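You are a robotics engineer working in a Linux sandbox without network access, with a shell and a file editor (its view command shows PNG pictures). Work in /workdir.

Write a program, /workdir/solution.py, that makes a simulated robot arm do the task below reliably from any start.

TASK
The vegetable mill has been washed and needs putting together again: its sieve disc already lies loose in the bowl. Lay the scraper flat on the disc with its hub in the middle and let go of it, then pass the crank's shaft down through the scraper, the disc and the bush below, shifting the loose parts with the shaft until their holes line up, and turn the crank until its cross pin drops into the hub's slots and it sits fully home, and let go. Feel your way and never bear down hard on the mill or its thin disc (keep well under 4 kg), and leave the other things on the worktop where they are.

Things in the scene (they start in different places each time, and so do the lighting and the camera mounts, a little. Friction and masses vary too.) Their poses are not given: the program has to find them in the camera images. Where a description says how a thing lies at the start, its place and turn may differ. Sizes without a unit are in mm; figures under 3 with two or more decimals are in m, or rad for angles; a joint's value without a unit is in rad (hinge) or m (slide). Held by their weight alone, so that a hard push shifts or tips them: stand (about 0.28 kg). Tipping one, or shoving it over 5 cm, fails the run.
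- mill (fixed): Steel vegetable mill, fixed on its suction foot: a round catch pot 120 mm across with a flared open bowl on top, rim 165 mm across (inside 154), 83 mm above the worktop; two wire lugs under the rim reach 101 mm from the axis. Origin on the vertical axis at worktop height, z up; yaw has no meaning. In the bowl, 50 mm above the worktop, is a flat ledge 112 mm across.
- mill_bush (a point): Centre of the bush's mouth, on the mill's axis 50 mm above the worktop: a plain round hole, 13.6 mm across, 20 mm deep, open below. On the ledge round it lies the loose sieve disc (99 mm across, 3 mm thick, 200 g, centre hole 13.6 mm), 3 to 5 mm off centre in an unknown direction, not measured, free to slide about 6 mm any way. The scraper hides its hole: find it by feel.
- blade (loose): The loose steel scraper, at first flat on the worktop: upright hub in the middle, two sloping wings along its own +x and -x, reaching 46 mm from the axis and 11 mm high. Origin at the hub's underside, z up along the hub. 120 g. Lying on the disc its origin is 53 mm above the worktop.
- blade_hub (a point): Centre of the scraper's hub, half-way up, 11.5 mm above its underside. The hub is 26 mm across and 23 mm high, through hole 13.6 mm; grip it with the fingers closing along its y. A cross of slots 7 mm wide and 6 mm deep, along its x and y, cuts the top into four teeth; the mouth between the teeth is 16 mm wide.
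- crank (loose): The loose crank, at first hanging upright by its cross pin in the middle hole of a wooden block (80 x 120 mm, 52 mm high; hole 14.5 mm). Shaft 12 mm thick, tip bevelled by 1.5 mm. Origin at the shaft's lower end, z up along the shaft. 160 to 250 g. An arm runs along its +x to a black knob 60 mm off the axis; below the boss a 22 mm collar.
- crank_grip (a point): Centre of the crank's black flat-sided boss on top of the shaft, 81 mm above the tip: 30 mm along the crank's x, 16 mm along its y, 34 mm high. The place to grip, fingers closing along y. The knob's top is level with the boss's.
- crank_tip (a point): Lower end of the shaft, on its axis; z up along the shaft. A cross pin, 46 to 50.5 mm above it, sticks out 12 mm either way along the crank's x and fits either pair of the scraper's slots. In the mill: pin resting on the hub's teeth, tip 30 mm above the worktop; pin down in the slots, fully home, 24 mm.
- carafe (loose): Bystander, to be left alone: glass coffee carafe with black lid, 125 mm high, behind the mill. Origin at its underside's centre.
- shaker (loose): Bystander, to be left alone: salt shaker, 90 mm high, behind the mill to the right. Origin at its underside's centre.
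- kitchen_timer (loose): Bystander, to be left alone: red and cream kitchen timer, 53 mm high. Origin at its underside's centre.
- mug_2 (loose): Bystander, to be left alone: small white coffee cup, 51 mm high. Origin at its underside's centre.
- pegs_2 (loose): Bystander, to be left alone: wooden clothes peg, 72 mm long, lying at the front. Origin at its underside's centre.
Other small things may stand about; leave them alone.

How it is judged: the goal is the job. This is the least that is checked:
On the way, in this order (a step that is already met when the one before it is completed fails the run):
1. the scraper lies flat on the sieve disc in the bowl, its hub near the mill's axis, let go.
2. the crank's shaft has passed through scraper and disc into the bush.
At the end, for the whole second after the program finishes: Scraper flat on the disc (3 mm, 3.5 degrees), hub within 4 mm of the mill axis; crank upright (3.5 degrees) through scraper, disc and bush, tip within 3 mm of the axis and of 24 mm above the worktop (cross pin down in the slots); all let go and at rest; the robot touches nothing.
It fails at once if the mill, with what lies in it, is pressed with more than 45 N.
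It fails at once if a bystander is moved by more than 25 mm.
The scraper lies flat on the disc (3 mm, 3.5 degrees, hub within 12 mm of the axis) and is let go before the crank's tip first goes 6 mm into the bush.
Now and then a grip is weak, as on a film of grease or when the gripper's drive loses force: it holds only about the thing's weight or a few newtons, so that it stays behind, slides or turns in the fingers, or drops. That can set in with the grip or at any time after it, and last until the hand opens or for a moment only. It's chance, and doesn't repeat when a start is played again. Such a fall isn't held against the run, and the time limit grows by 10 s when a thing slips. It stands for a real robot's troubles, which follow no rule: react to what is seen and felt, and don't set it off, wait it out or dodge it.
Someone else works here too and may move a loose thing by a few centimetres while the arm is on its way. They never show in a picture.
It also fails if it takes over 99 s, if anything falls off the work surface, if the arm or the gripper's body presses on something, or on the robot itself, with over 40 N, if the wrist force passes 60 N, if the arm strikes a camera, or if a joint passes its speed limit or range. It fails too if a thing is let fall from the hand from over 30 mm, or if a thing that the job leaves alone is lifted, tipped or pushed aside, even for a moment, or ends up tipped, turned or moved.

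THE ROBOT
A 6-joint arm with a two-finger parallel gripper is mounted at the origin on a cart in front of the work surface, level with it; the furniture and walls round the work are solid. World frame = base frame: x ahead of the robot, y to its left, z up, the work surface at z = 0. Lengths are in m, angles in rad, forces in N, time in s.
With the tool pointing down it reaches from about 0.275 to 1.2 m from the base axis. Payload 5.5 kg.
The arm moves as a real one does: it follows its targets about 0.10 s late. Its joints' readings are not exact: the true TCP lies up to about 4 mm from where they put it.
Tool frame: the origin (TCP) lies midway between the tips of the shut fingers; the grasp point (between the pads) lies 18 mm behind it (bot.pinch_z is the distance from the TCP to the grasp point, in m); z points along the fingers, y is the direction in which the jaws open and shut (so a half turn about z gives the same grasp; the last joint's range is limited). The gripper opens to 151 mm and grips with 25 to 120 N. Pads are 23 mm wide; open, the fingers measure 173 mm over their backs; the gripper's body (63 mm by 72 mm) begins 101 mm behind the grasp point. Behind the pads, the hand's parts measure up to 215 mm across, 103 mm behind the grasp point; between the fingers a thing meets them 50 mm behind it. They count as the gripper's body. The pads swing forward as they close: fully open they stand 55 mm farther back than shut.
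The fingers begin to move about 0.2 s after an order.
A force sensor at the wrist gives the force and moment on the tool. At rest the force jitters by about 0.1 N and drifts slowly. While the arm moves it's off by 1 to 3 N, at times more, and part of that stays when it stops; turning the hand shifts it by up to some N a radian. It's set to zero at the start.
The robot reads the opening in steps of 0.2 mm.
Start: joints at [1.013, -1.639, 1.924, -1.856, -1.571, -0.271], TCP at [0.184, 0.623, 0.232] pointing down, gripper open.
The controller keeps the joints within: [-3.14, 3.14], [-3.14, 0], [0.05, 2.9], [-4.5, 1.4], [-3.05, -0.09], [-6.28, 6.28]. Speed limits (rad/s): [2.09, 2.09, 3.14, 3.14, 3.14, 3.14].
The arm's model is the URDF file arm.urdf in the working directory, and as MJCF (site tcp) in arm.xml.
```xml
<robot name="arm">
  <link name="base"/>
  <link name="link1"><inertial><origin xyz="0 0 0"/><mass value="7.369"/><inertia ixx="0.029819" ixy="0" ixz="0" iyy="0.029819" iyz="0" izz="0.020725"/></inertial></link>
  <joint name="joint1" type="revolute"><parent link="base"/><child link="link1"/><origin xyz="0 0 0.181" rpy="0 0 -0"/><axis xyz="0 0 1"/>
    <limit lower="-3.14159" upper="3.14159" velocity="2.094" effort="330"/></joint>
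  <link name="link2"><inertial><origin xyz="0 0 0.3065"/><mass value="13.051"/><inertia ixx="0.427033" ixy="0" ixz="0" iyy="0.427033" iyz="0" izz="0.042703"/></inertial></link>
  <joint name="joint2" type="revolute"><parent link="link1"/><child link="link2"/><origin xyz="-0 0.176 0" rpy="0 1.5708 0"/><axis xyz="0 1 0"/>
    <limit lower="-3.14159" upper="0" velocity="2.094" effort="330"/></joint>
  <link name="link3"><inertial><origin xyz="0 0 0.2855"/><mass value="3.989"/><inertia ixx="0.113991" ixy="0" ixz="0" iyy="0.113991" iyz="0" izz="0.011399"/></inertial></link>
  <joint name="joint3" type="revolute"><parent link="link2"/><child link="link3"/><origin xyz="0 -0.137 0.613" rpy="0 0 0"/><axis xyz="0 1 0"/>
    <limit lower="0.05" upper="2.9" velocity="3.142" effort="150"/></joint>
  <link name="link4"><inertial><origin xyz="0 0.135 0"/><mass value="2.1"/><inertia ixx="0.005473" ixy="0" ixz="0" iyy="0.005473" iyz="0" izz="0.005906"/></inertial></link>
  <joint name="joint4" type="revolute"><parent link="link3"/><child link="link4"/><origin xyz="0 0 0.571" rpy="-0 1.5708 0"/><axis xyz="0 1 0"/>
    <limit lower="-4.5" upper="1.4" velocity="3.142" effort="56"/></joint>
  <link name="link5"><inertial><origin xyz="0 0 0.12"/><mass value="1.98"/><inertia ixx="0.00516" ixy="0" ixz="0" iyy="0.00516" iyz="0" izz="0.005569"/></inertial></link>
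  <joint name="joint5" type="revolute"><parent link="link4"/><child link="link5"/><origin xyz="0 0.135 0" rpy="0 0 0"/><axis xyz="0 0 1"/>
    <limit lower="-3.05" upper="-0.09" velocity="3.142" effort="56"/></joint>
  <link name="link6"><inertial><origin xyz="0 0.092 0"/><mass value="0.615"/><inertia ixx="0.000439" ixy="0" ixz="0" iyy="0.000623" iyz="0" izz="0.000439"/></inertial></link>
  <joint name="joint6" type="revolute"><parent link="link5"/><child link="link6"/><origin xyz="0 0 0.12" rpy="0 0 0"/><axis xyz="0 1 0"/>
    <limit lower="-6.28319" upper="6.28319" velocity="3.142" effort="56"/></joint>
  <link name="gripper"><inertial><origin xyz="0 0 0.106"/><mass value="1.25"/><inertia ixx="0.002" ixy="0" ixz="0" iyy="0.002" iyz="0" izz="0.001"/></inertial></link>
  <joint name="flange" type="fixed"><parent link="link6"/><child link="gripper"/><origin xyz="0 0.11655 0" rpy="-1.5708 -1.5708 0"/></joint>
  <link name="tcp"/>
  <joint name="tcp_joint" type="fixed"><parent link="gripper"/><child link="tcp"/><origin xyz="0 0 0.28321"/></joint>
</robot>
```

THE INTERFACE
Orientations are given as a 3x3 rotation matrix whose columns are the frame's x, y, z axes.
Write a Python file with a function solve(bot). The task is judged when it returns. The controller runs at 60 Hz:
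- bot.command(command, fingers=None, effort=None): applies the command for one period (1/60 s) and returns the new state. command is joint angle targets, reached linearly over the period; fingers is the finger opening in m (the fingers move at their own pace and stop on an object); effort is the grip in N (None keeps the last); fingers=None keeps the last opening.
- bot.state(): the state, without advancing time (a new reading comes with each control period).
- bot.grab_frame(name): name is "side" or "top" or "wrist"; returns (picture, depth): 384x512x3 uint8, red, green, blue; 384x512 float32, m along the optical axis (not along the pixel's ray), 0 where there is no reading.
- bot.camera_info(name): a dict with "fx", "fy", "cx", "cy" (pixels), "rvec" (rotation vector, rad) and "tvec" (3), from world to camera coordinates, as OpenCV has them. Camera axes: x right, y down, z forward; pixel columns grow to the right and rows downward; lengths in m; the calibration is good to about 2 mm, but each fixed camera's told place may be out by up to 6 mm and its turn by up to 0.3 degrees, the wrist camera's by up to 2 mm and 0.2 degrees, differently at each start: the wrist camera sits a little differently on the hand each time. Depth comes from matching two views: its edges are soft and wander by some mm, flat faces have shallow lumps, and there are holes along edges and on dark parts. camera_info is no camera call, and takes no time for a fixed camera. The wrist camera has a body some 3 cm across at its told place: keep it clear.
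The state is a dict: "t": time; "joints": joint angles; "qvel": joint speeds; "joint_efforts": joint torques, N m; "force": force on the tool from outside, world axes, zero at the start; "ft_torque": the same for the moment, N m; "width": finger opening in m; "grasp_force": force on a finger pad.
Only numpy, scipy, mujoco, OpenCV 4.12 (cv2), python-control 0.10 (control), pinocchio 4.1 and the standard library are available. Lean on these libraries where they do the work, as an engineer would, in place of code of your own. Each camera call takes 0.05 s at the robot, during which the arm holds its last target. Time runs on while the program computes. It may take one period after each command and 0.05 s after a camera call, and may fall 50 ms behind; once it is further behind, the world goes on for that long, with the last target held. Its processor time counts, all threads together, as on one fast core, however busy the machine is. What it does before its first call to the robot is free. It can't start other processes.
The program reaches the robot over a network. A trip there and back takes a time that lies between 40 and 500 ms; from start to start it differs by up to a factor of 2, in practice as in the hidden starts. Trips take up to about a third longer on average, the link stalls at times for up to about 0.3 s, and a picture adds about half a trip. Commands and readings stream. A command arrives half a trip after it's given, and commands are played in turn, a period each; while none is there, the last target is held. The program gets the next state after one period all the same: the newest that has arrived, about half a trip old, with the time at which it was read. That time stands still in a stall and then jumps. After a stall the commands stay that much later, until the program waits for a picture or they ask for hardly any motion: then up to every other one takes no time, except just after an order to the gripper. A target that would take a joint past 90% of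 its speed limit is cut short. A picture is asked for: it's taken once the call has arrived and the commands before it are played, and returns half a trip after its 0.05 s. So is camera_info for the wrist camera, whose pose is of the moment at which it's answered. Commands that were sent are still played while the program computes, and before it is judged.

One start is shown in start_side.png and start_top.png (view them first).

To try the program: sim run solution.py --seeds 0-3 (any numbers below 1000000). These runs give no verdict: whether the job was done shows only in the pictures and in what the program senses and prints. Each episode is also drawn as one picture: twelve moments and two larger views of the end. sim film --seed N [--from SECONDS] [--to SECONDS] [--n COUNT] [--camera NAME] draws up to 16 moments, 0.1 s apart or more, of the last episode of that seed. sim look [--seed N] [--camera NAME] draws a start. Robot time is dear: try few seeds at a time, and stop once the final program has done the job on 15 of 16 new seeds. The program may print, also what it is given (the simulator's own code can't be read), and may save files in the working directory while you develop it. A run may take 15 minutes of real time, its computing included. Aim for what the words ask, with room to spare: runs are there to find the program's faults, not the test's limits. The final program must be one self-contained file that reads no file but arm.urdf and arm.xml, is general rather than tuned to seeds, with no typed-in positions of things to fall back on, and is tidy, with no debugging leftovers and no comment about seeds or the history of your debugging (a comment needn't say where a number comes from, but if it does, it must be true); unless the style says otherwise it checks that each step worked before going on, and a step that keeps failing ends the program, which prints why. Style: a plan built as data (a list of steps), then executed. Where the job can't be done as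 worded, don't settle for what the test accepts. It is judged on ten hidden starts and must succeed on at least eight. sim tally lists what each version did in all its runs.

View /workdir/start_side.png

View /workdir/start_top.png

```bash
cd /workdir; ls -la; cat arm.xml; sim --help; sim run --help; nproc; python3 --version
```

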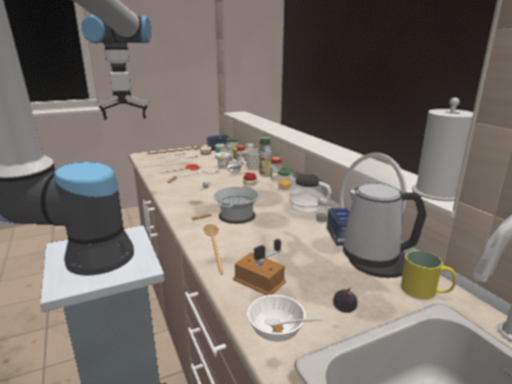

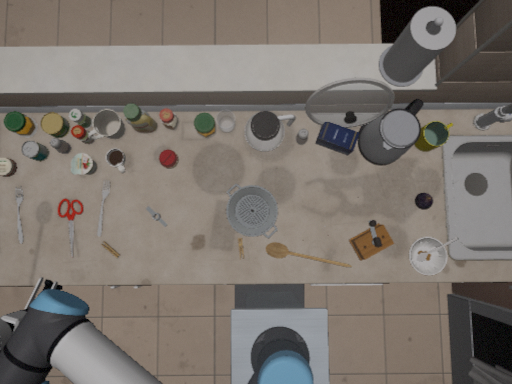

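```text
total 544
drwxr-xr-x  3 agent agent   4096 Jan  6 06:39 .
drwxr-xr-x 23 root  root    4096 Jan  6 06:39 ..
-rw-r--r--  1 agent agent   2863 Jan  1  1970 arm.urdf
-rw-r--r--  1 agent agent   1917 Jan  1  1970 arm.xml
drwxr-xr-x  2 agent agent   4096 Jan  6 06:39 pics
-rw-r--r--  1 agent agent 256206 Jan  1  1970 start_side.png
-rw-r--r--  1 agent agent 274609 Jan  1  1970 start_top.png
<mujoco model="arm">
  <compiler angle="radian" eulerseq="XYZ"/>
  <worldbody>
    <body name="link1" pos="0 0 0.181" euler="0 0 -0">
      <joint name="joint1" axis="0 0 1" range="-3.14159 3.14159" armature="7.42"/>
      <inertial pos="0 0 0" mass="7.369" fullinertia="0.029819 0.029819 0.020725 0 0 0"/>
      <body name="link2" pos="-0 0.176 0" euler="0 1.5708 0">
        <joint name="joint2" axis="0 1 0" range="-3.14159 0" armature="7.43"/>
        <inertial pos="0 0 0.3065" mass="13.051" fullinertia="0.427033 0.427033 0.042703 0 0 0"/>
        <body name="link3" pos="0 -0.137 0.613" euler="0 0 0">
          <joint name="joint3" axis="0 1 0" range="0.05 2.9" armature="2.79"/>
          <inertial pos="0 0 0.2855" mass="3.989" fullinertia="0.113991 0.113991 0.011399 0 0 0"/>
          <body name="link4" pos="0 0 0.571" euler="-0 1.5708 0">
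            <joint name="joint4" axis="0 1 0" range="-4.5 1.4" armature="0.85"/>
            <inertial pos="0 0.135 0" mass="2.1" fullinertia="0.005473 0.005473 0.005906 0 0 0"/>
            <body name="link5" pos="0 0.135 0" euler="0 0 0">
              <joint name="joint5" axis="0 0 1" range="-3.05 -0.09" armature="0.842"/>
              <inertial pos="0 0 0.12" mass="1.98" fullinertia="0.00516 0.00516 0.005569 0 0 0"/>
              <body name="link6" pos="0 0 0.12" euler="0 0 0">
                <joint name="joint6" axis="0 1 0" range="-6.28319 6.28319" armature="0.833"/>
                <inertial pos="0 0.092 0" mass="0.615" fullinertia="0.000439 0.000623 0.000439 0 0 0"/>
                <body name="gripper" pos="0 0.11655 0" euler="-1.5708 -1.5708 0">
                  <inertial pos="0 0 0.106" mass="1.25" diaginertia="0.002 0.002 0.001"/>
                  <site name="tcp" pos="0 0 0.28321"/>
                </body>
              </body>
            </body>
          </body>
        </body>
      </body>
    </body>
  </worldbody>
</mujoco>usage: sim [-h] {run,look,film,tally} ...

positional arguments:
  {run,look,film,tally}

options:
  -h, --help            show this help message and exit
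usage: sim run [-h] [--seeds SEEDS] [--film] program

positional arguments:
  program

options:
  -h, --help     show this help message and exit
  --seeds SEEDS
  --film
4
Python 3.13.15
```

```bash
cd /workdir; sim look --help; sim film --help; for s in 1 2 3 4; do sim look --seed $s --camera top; done; sim look --seed 1 --camera wrist; ls pics
```

```text
usage: sim look [-h] [--seed SEED] [--camera CAMERA]

options:
  -h, --help       show this help message and exit
  --seed SEED
  --camera CAMERA
usage: sim film [-h] [--seed SEED] [--from START] [--to STOP] [--n N]
                [--camera CAMERA]

options:
  -h, --help       show this help message and exit
  --seed SEED
  --from START
  --to STOP
  --n N
  --camera CAMERA
picture: /workdir/pics/look_1.png
picture: /workdir/pics/look_2.png
picture: /workdir/pics/look_3.png
picture: /workdir/pics/look_4.png
picture: /workdir/pics/look_5.png
look_1.png
look_2.png
look_3.png
look_4.png
look_5.png
```

```bash
cd /workdir; python3 -c "
import cv2,numpy as np
a=[cv2.imread(f'pics/look_{i}.png') for i in range(1,6)]
print([x.shape for x in a])
cv2.imwrite('m.png',np.vstack([np.hstack(a[:2]),np.hstack(a[2:4])]))"
```

View /workdir/m.png

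View /workdir/pics/look_5.png

```text
[(384, 512, 3), (384, 512, 3), (384, 512, 3), (384, 512, 3), (384, 512, 3)]
```

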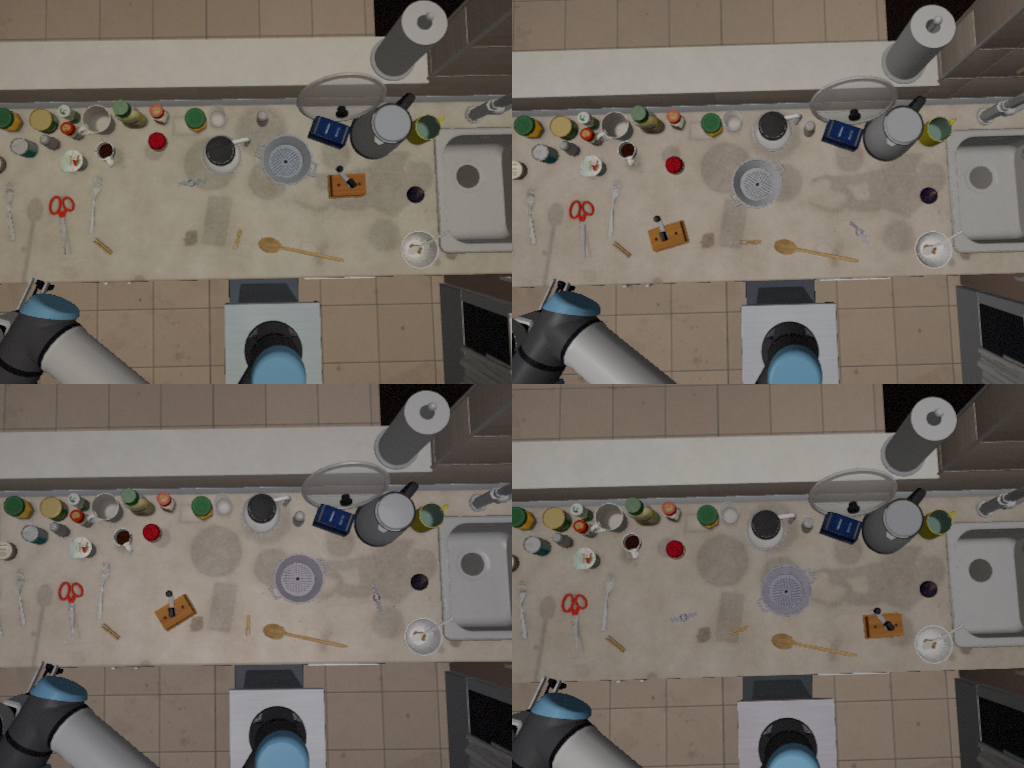

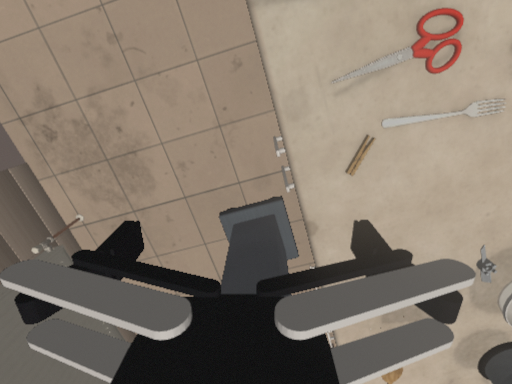

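```bash
cd /workdir; mkdir -p dev; cat > dev/cap0.py <<'E'
import numpy as np, pickle, time, os
def solve(bot):
    d={}
    print(bot.pinch_z, bot.state(), [a for a in dir(bot) if not a.startswith('_')])
    for n in ('top','side','wrist'):
        d[n]=(bot.grab_frame(n),bot.camera_info(n)); print(n,d[n][1],bot.state()['t'])
    d['q']=bot.state()['joints']
    pickle.dump(d,open('dev/c0_%d.pkl'%len([f for f in os.listdir('dev') if f.startswith('c0_')]),'wb'))
E
sim run dev/cap0.py --seeds 1; ls dev pics
```

```text
seed 1: ran (1.86 s)
  peaks (forces smoothed over 0.04 s; joint_speed as a share of its limit): {'wrist_N': 0.03, 'joint_speed': 0.0}
  printed:
    0.018 {'t': 0.0, 'joints': array([ 1.01300267, -1.6386929 ,  1.92420256, -1.85631043, -1.57079626,
           -0.27099239]), 'qvel': array([-0.00010128,  0.00049306,  0.00017259, -0.00098469,  0.00192249,
           -0.00014945]), 'joint_efforts': array([ 5.59420986e-02, -4.06993719e+01, -4.71018505e+01, -4.54833286e+00,
            4.36373251e-02,  5.10823090e-02]), 'force': array([0., 0., 0.]), 'ft_torque': array([0.0070227 , 0.00468153, 0.00264623]), 'grasp_force': 0.0, 'width': 0.150728} ['PlanningError', 'camera_info', 'command', 'grab_frame', 'pinch_z', 'state']
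    top {'fx': 410.3532373854174, 'fy': 410.3532373854174, 'cx': 251.06412179129745, 'cy': 193.25973437828657, 'rvec': array([ 2.16650459, -2.20825569,  0.08536191]), 'tvec': array([0.07891367, 0.51056187, 1.35133072])} 0.125
    side {'fx': 369.37568969896574, 'fy': 369.37568969896574, 'cx': 250.9308112985992, 'cy': 188.70161914113305, 'rvec': array([ 1.94876213, -0.45171845,  0.27984314]), 'tvec': array([-0.44958976,  0.17399813,  1.08653909])} 0.2917
    wrist {'fx': 267.57845611671604, 'fy': 267.57845611671604, 'cx': 262.78732778013017, 'cy': 189.03066772093243, 'rvec': array([-2.74685619,  0.39547086,  0.07420129]), 'tvec': array([-0.01023492,  0.53356646,  0.69416178])} 0.525
1 run
dev:
c0_0.pkl
cap0.py

pics:
look_1.png
look_2.png
look_3.png
look_4.png
look_5.png
```

```bash
cd /workdir; cat > dev/k.py <<'E'
import numpy as np, mujoco, cv2, pickle
from scipy.spatial.transform import Rotation as Rot
M=mujoco.MjModel.from_xml_path('/workdir/arm.xml'); D=mujoco.MjData(M)
def fk(q):
    D.qpos[:]=q; mujoco.mj_kinematics(M,D)
    return D.site_xpos[0].copy(), D.site_xmat[0].reshape(3,3).copy()
def cloud(dep,c):
    v,u=np.mgrid[:384,:512]
    P=np.stack([(u-c['cx'])/c['fx']*dep,(v-c['cy'])/c['fy']*dep,dep],-1)
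    R=Rot.from_rotvec(c['rvec']).as_matrix()
    return (P-c['tvec'])@R
E
cd dev; python3 -c "
from k import *
np.set_printoptions(precision=4,suppress=True)
d=pickle.load(open('c0_0.pkl','rb'))
p,R=fk(d['q']);print(p,R)
for n in ('top','side','wrist'):
  c=d[n][1];Rc=Rot.from_rotvec(c['rvec']).as_matrix();o=-Rc.T@c['tvec'];print(n,o)
print(R.T@(o-p),R.T@Rc.T)
(im,dep),c=d['top'];P=cloud(dep,c)
z=np.clip((P[...,2]+.01)/.11,0,1);v=cv2.applyColorMap((z*255).astype('u1'),cv2.COLORMAP_TURBO);v[dep==0]=0
o=np.vstack([im[80:290,100:450,::-1],v[80:290,100:450]])
cv2.imwrite('../m.png',cv2.resize(o,None,fx=3,fy=3,interpolation=0))
for u,w in [(190,183),(286,160),(345,185),(100,270),(440,270),(100,110)]:print(P[w,u])
"
```

View /workdir/m.png

```text
[0.1839 0.6235 0.232 ] [[ 0.2829  0.9592  0.    ]
 [ 0.9592 -0.2829 -0.    ]
 [-0.      0.     -1.    ]]
top [0.4133 0.0781 1.3842]
side [ 0.0099 -1.0282  0.5964]
wrist [0.221  0.7148 0.4548]
[ 0.0981  0.0097 -0.2228] [[ 0.0008 -0.9326 -0.3609]
 [ 1.      0.0008  0.    ]
 [ 0.0003 -0.3609  0.9326]]
[0.5511 0.2738 0.0092]
[ 0.6189 -0.0486  0.0366]
[ 0.5311 -0.2386  0.0479]
[0.267  0.5755 0.0043]
[ 0.2432 -0.5609 -0.0066]
[0.7906 0.5576 0.0644]
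```

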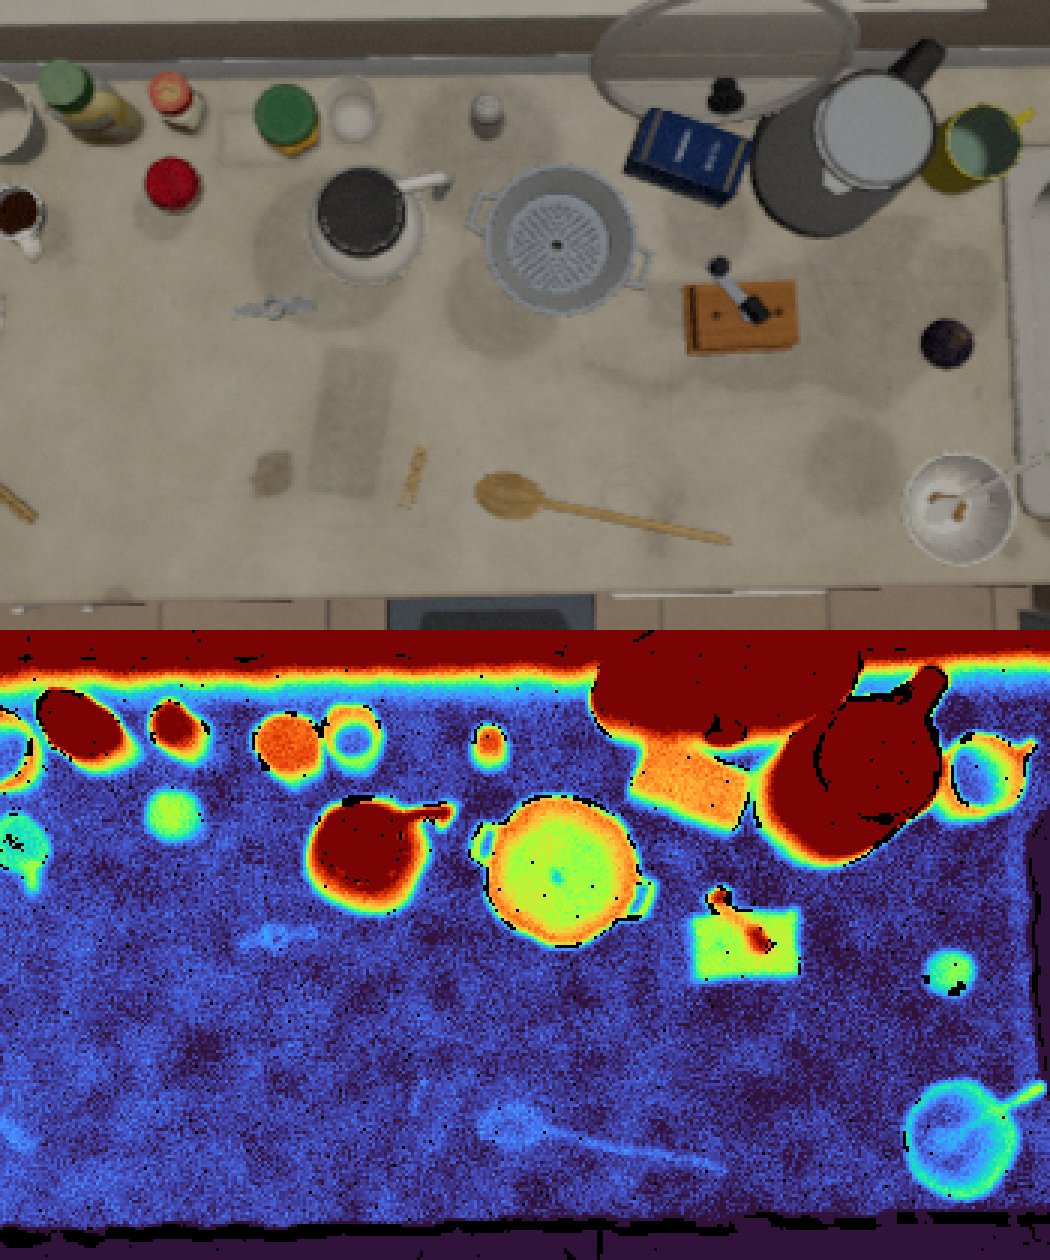

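```bash
cd /workdir; cat > dev/base.py <<'E'
import numpy as np, mujoco, cv2, pickle, os
from scipy.spatial.transform import Rotation as Rot
np.set_printoptions(precision=4,suppress=True,linewidth=150)
M=mujoco.MjModel.from_xml_path('arm.xml'); D=mujoco.MjData(M)
def fk(q):
    D.qpos[:]=q; mujoco.mj_kinematics(M,D)
    return D.site_xpos[0].copy(), D.site_xmat[0].reshape(3,3).copy()
def down(y):
    c,s=np.cos(y),np.sin(y); return np.array([[c,s,0],[s,-c,0],[0,0,-1.]])
def ik(p,R,q):
    q=q.copy(); J=np.zeros((6,6))
    for _ in range(20):
        a,B=fk(q); e=np.r_[p-a,cv2.Rodrigues(R@B.T)[0].ravel()]
        if abs(e).max()<1e-6:break
        mujoco.mj_comPos(M,D); mujoco.mj_jacSite(M,D,J[:3],J[3:],0); q+=np.linalg.solve(J,e)
    return q
class A:
    def __init__(s,bot):
        s.b=bot; s.s=bot.state(); s.q=s.s['joints'].copy(); s.p,R=fk(s.q); s.y=np.arctan2(R[1,0],R[0,0]); s.log=[]; s.pics=[]
    def step(s,p,y,**k):
        s.p=np.array(p,float);s.y=y;s.q=ik(s.p,down(y),s.q); s.s=s.b.command(s.q,**k)
        s.log.append(np.r_[s.s['t'],s.p,y,fk(s.s['joints'])[0],s.s['force'],s.s['ft_torque'],s.s['width'],s.s['grasp_force']])
    def move(s,p,y=None,T=None):
        p=np.array(p,float);y=s.y if y is None else y; p0,y0=s.p,s.y
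        T=T or max(.4,np.linalg.norm(p-p0)/.3,abs(y-y0)/1.1); n=int(T*60)
        for i in range(1,n+1):
            t=i/n;u=t**3*(10-15*t+6*t*t); s.step(p0+(p-p0)*u,y0+(y-y0)*u)
    def hold(s,T,**k):
        for i in range(int(T*60)): s.step(s.p,s.y,**k)
    def pic(s,tag):
        s.hold(.4); f=s.b.grab_frame('wrist'); c=s.b.camera_info('wrist'); s.hold(.05)
        p,R=fk(s.s['joints']);Rc=Rot.from_rotvec(c['rvec']).as_matrix();o=-Rc.T@c['tvec']
        print(tag,round(s.s['t'],2),'err',(p-s.p)*1e3,'cam',R.T@(o-p)*1e3,Rot.from_matrix(R.T@Rc.T).as_rotvec(),s.s['force'],s.s['width'])
        s.pics.append(dict(tag=tag,im=f[0],dep=f[1],c=c,q=s.s['joints'],p=s.p,y=s.y))
    def save(s,n): pickle.dump((np.array(s.log),s.pics),open('dev/'+n+'.pkl','wb'))
E
(cat dev/base.py; cat <<'E'
def solve(bot):
    a=A(bot)
    a.hold(.1,fingers=.06)
    a.move([.45,.27,.23],0); a.pic('sc_hi')
    a.move([.53,.272,.08],-1.57); a.pic('sc')
    a.move([.53,.272,.2],0); 
    a.move([.55,-.05,.2],0); a.move([.55,-.05,.12],0);a.pic('mill')
    a.move([.69,-.05,.17],np.pi);a.pic('mill2')
    a.move([.55,-.24,.2],-2.4+np.pi*2);a.move([.545,-.24,.14]);a.pic('crank')
    a.hold(1,fingers=0);a.pic('shut')
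    a.save('e1')
E
) > dev/e1.py; sim run dev/e1.py --seeds 1; cd dev; cat > show.py <<'E'
from k import *
import sys
L,P=pickle.load(open(sys.argv[1]+'.pkl','rb'))
rows=[]
for f in P:
  W=cloud(f['dep'],f['c']);z=np.clip((W[...,2]+.01)/.13,0,1);v=cv2.applyColorMap((z*255).astype('u1'),cv2.COLORMAP_TURBO);v[f['dep']==0]=0
  rows.append(np.hstack([f['im'][...,::-1],v]))
if len(rows)%2: rows.append(rows[0]*0)
cv2.imwrite('../m.png',np.vstack([np.hstack(rows[i:i+2]) for i in range(0,len(rows),2)]))
E
python3 show.py e1
```

View /workdir/m.png

```text
seed 1: ran (16.46 s, 0.07 s of it while the program computed)
  peaks (forces smoothed over 0.04 s; joint_speed as a share of its limit): {'wrist_N': 4.05, 'joint_speed': 0.82}
  printed:
    sc_hi 2.29 err [ 0.0093 -0.0069 -0.0073] cam [  98.1225    9.7532 -222.7844] [-0.2896 -0.2898  1.5505] [-0.278   0.244   0.1519] 0.059926
    sc 4.4 err [-0.0119  0.0088 -0.0029] cam [  98.1452    9.7474 -222.7771] [-0.2896 -0.2898  1.5505] [-0.6672  0.8214  0.1071] 0.059926
    mill 7.97 err [ 0.001  -0.0033  0.0157] cam [  98.1399    9.751  -222.7569] [-0.2896 -0.2898  1.5505] [-0.3201  0.199   0.0286] 0.059926
    mill2 11.52 err [-0.0004 -0.0052 -0.0005] cam [  98.1384    9.763  -222.7738] [-0.2896 -0.2898  1.5505] [0.3503 0.8328 0.1031] 0.059926
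    crank 13.39 err [-0.0023  0.0209  0.0009] cam [  98.1463    9.7473 -222.7739] [-0.2896 -0.2898  1.5505] [-0.0359  0.8989  0.0868] 0.059926
    shut 15.08 err [-0.0028 -0.0095  0.009 ] cam [  98.1331    9.7615 -222.7633] [-0.2896 -0.2898  1.5505] [-0.0785  0.6849  0.1389] 0.0
seed 1 drawn, picture: /workdir/pics/film_2_1.png
1 run
```

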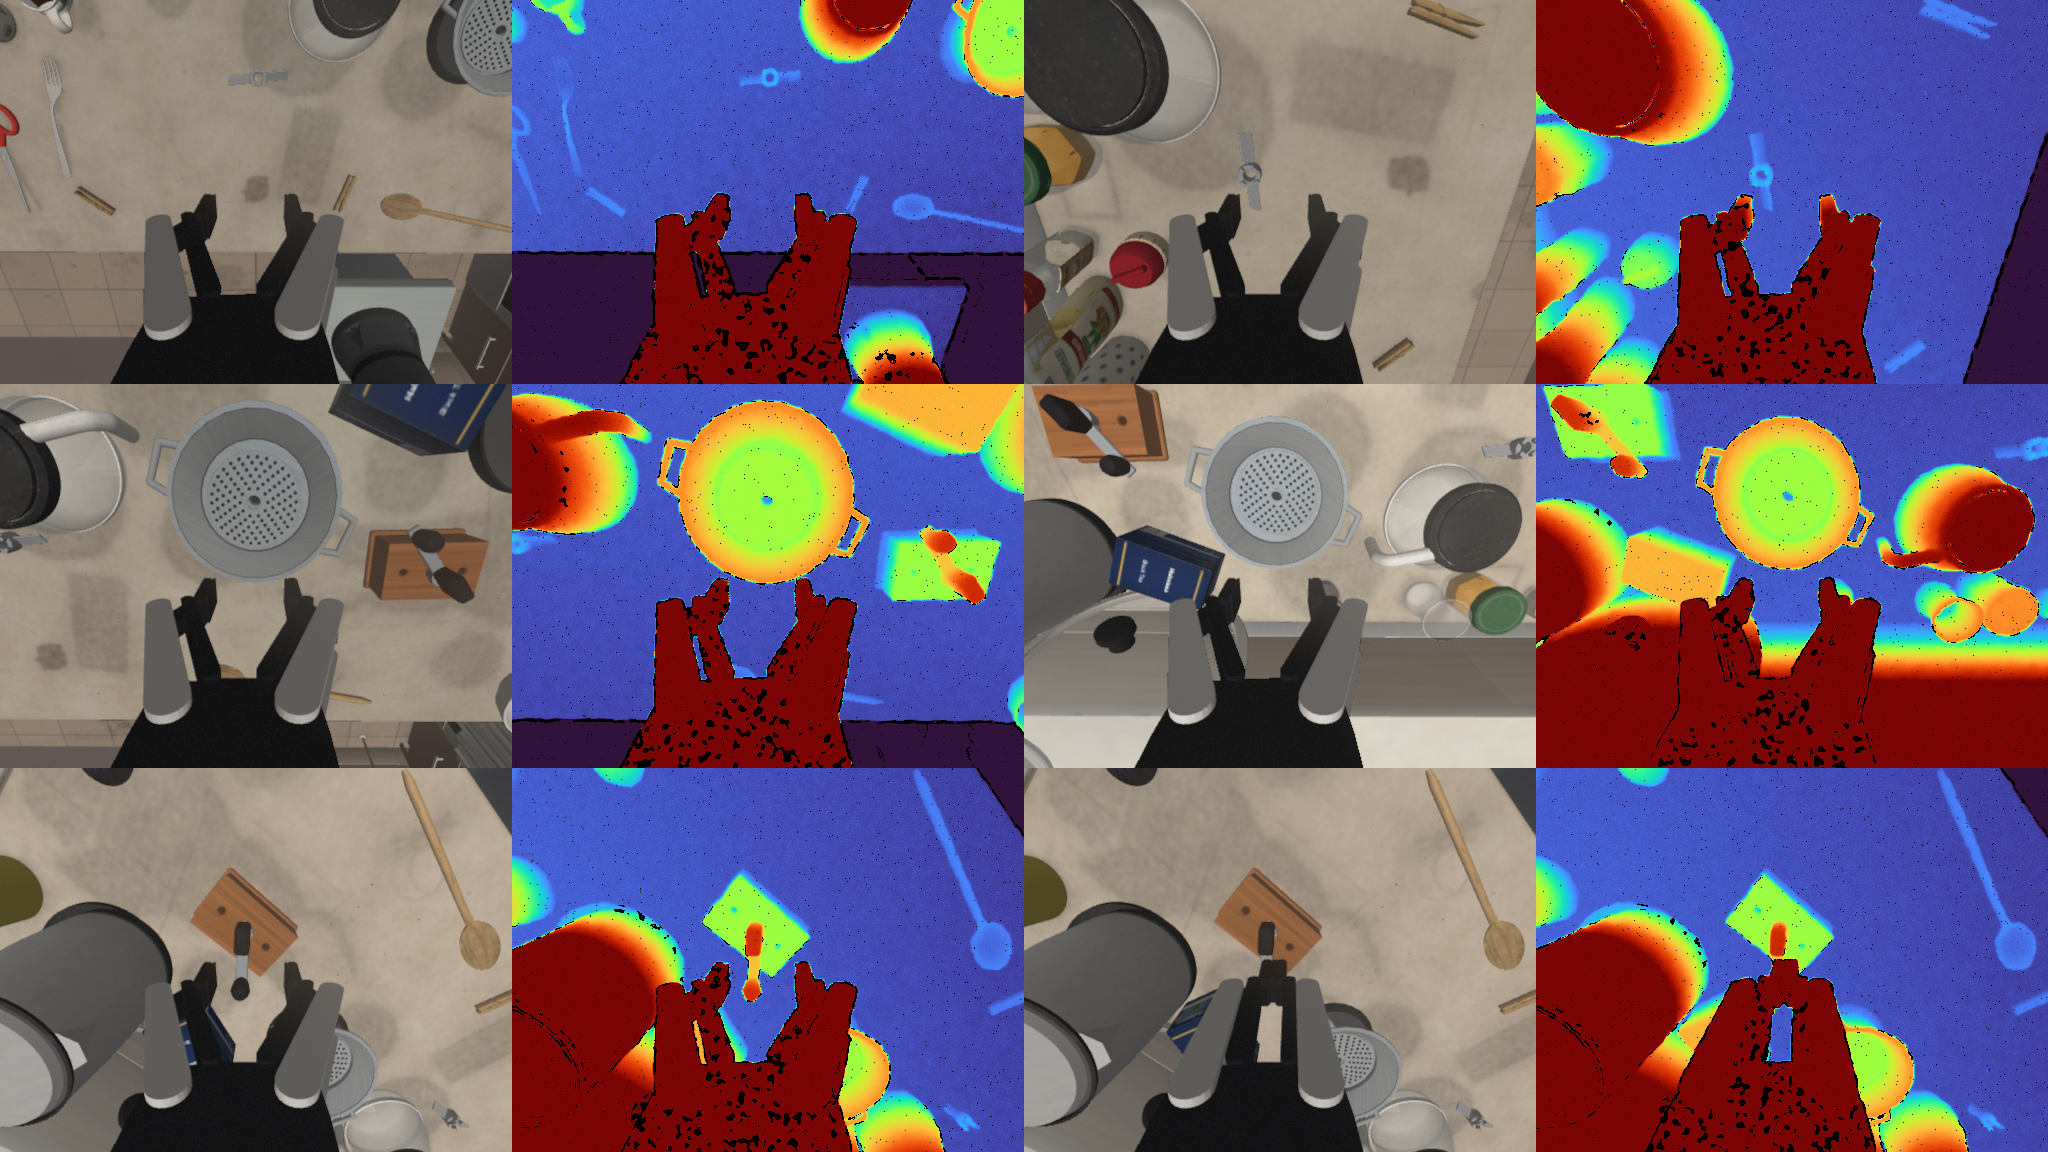

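```bash
cd /workdir/dev; cat > z.py <<'E'
from k import *
L,P=pickle.load(open('e1.pkl','rb'))
out=[]
for i,(u,v),r,lo,hi in [(0,(258,77),45,-.005,.03),(1,(225,172),45,-.005,.03),(2,(255,112),60,.04,.07),(4,(240,185),60,.04,.11)]:
  f=P[i];W=cloud(f['dep'],f['c']);z=np.clip((W[...,2]-lo)/(hi-lo),0,1);c=cv2.applyColorMap((z*255).astype('u1'),cv2.COLORMAP_TURBO);c[f['dep']==0]=0
  s=np.s_[v-r:v+r,u-r:u+r]
  out.append(np.vstack([cv2.resize(x[s],(500,500),interpolation=0) for x in (f['im'][...,::-1],c)]))
  Z=W[...,2][(abs(W[...,2])<.006)&(f['dep']>0)];print(np.median(Z),Z.std(),W[v,u],np.percentile(W[s][...,2][f['dep'][s]>0],[50,90,99]))
cv2.imwrite('../m.png',np.hstack(out))
import matplotlib
E
python3 z.py
```

View /workdir/m.png

```text
0.0017606338452411067 0.001873421819045681 [0.56039945 0.26779368 0.00261584] [0.00230047 0.00523216 0.03847287]
0.0010418520820225934 0.001649909710237795 [0.56464213 0.26873124 0.00238561] [0.00244849 0.01265859 0.12431236]
0.0012965131298347768 0.0012615120424496627 [ 0.64813863 -0.05976021  0.34277332] [0.05552947 0.07004686 0.08068539]
0.0008167257708726946 0.001810987344021547 [ 0.55166974 -0.25220486  0.10644359] [0.05216779 0.17220597 0.22324664]
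```

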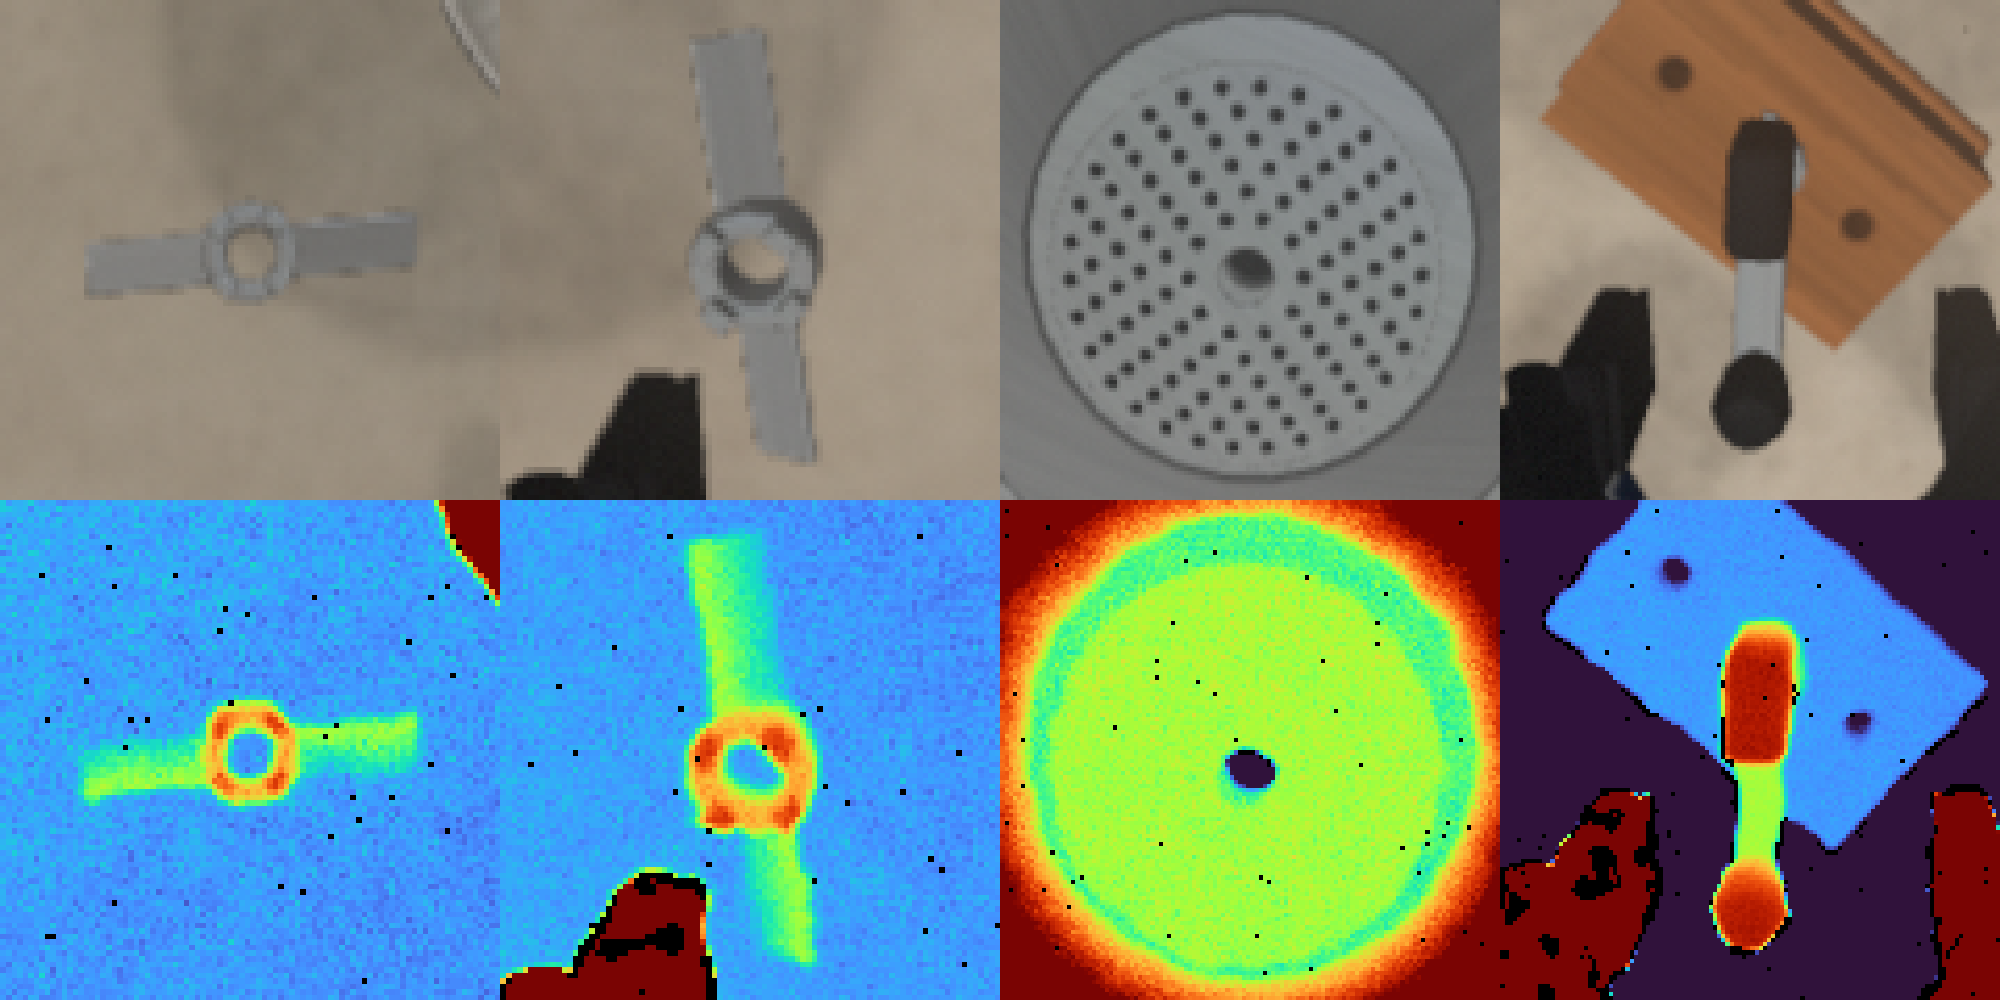

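```bash
cd /workdir/dev; cat > g.py <<'E'
from k import *
from scipy.optimize import least_squares
import matplotlib; matplotlib.use('Agg'); import matplotlib.pyplot as plt
np.set_printoptions(precision=2,suppress=True)
L,P=pickle.load(open('e1.pkl','rb'))
fig,ax=plt.subplots(3,4,figsize=(20,14));ax=ax.ravel()
def rect(f,c,z,h,res):
    g=np.arange(-h,h+1e-9,res);X,Y=np.meshgrid(g+c[0],g+c[1]);W=np.stack([X,Y,X*0+z],-1)/1e3
    k=f['c'];C=W@Rot.from_rotvec(k['rvec']).as_matrix().T+k['tvec']
    return cv2.remap(f['im'],(C[...,0]/C[...,2]*k['fx']+k['cx']).astype('f4'),(C[...,1]/C[...,2]*k['fy']+k['cy']).astype('f4'),cv2.INTER_CUBIC)
for j,i in enumerate((2,3)):
  f=P[i];W=cloud(f['dep'],f['c'])[f['dep']>0]*1e3;c=np.array([630,-52.])
  for it in range(4):
    r=np.hypot(*(W[:,:2]-c).T);zd=np.median(W[(r>15)&(r<40),2]);Q=W[(r<85)&(r>45)&(W[:,2]>zd+3)&(W[:,2]<zd+22)]
    s=least_squares(lambda x:np.hypot(*(Q[:,:2]-x[:2]).T)-x[2]-x[3]*(Q[:,2]-zd),[*c,58,.6],loss='soft_l1');c=s.x[:2]
  print('cone',s.x,zd)
  m=r<90;ax[j].plot(r[m],W[m,2],',');ax[j].set_ylim(40,90)
  im=rect(f,c,zd,65,.25);ax[2+j].imshow(im,extent=(-65,65,65,-65))
  g=im.mean(2).astype('f4');d=cv2.morphologyEx(g,cv2.MORPH_BLACKHAT,np.ones((25,25),'u1'))
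  n,lab,st,ce=cv2.connectedComponentsWithStats((d>25).astype('u1'));ce=ce[(st[:,4]>40)&(st[:,4]<400)]*.25-65;ce=ce[np.hypot(*ce.T)<52]
  print(len(ce),ce.mean(0),np.sort(np.hypot(*(ce-ce.mean(0)).T)))
  g=rect(f,c,zd-3,65,.25).mean(2).astype('f4');pol=cv2.warpPolar(g,(260,90),(260,260),260,cv2.INTER_LINEAR);e=np.diff(pol,axis=1)[:,210:240].argmin(1)*.25+52.625;th=np.arange(90)*np.pi/45
  print('edge',least_squares(lambda x:x[0]*np.cos(th)+x[1]*np.sin(th)+x[2]-e,[0,0,56],loss='cauchy',f_scale=.3).x)
f=P[1];W=cloud(f['dep'],f['c'])[f['dep']>0]*1e3;c=np.array([564.6,268.7]);Q=W[np.hypot(*(W[:,:2]-c).T)<55];c=Q[Q[:,2]>20,:2];c=c[np.hypot(*(c-[564.6,268.7]).T)<20].mean(0);Q=Q[Q[:,2]<30]
w=Q[Q[:,2]>9,:2]-c;v=np.linalg.svd(w)[2][0];print(c,np.degrees(np.arctan2(v[1],v[0])));X=(Q[:,:2]-c)@v;Y=(Q[:,:2]-c)@[-v[1],v[0]]
ax[4].scatter(X,Y,c=Q[:,2],s=12,cmap='turbo');ax[4].set_aspect(1);m=(X>17)&(X<43);ax[5].plot(Y[m],Q[m,2],'.');m=(X<-17)&(X>-43);ax[5].plot(-Y[m],Q[m,2],'.');ax[5].set_xlim(-20,20);ax[6].plot(X,Q[:,2],'.');ax[7].plot(np.hypot(X,Y),Q[:,2],'.');ax[7].set_xlim(0,20)
f=P[4];W=cloud(f['dep'],f['c'])[f['dep']>0]*1e3;c=np.array([551.7,-252.2]);Q=W[(np.hypot(*(W[:,:2]-c).T)<80)&(W[:,2]>58)&(W[:,2]<115)];c=Q[:,:2].mean(0);v=np.linalg.svd(Q[:,:2]-c,full_matrices=0)[2][0];print(c,v);X=(Q[:,:2]-c)@v;Y=(Q[:,:2]-c)@[-v[1],v[0]]
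ax[8].scatter(X,Y,c=Q[:,2],s=12,cmap='turbo');ax[8].set_aspect(1);ax[9].plot(X,Q[:,2],'.');ax[9].grid();ax[10].plot(Y,Q[:,2],'.')
plt.tight_layout();plt.savefig('../m.png',dpi=90)
E
python3 g.py
```

View /workdir/m.png

```text
cone [619.   -51.14  53.42   0.79] 55.23794537021443
120 [-2.62  1.25] [14.45 14.48 14.48 14.49 14.53 14.54 14.55 14.55 14.56 14.57 20.39 20.41
 20.44 20.45 20.45 20.46 20.46 20.47 20.48 20.5  20.55 20.57 20.58 20.6
 26.37 26.38 26.43 26.46 26.46 26.49 26.49 26.5  26.51 26.51 26.52 26.53
 26.54 26.54 26.55 26.56 26.56 26.59 32.39 32.39 32.4  32.42 32.42 32.45
 32.46 32.46 32.47 32.49 32.51 32.52 32.52 32.53 32.53 32.53 32.53 32.54
 32.55 32.55 32.56 32.62 38.34 38.37 38.38 38.39 38.41 38.43 38.43 38.43
 38.45 38.48 38.49 38.5  38.51 38.52 38.52 38.52 38.53 38.53 38.54 38.54
 38.56 38.56 38.56 38.57 38.57 38.61 43.83 43.89 43.92 43.92 43.94 43.94
 43.95 43.95 43.95 43.95 43.95 43.96 43.96 43.97 43.97 43.97 43.97 43.97
 43.98 43.98 44.   44.01 44.03 44.03 44.04 44.06 44.07 44.09 44.11 44.13]
edge [ 0.98 -0.32 55.81]
cone [623.24 -54.21  53.29   0.8 ] 54.49233544638824
119 [-4.12  1.7 ] [ 2.52  5.75  6.25 13.48 13.84 14.07 14.09 14.45 14.59 14.99 15.09 15.28
 15.36 19.61 19.61 19.7  19.95 20.08 20.33 20.45 20.74 20.81 21.07 21.23
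 21.43 21.46 21.5  25.53 25.66 25.7  25.72 25.91 26.05 26.14 26.24 26.44
 26.53 26.76 26.88 27.07 27.15 27.26 27.31 27.32 27.52 31.5  31.6  31.62
 31.79 31.84 31.9  32.   32.21 32.32 32.35 32.46 32.6  32.7  32.92 33.02
 33.12 33.14 33.22 33.31 33.39 33.41 33.72 37.53 37.57 37.64 37.67 37.71
 37.79 37.81 37.84 37.91 38.04 38.22 38.36 38.4  38.53 38.65 38.75 38.9
 39.01 39.31 39.32 39.34 39.4  39.42 39.42 43.08 43.09 43.1  43.16 43.18
 43.19 43.33 43.38 43.52 43.56 43.56 43.65 43.77 43.91 44.03 44.21 44.21
 44.28 44.31 44.44 44.44 44.79 44.82 44.84 44.9  44.99 45.11 45.17]
edge [ 0.54 -0.18 55.78]
[561.13 257.72] 92.46692475315317
[ 561.32 -243.88] [0.8 0.6]
```

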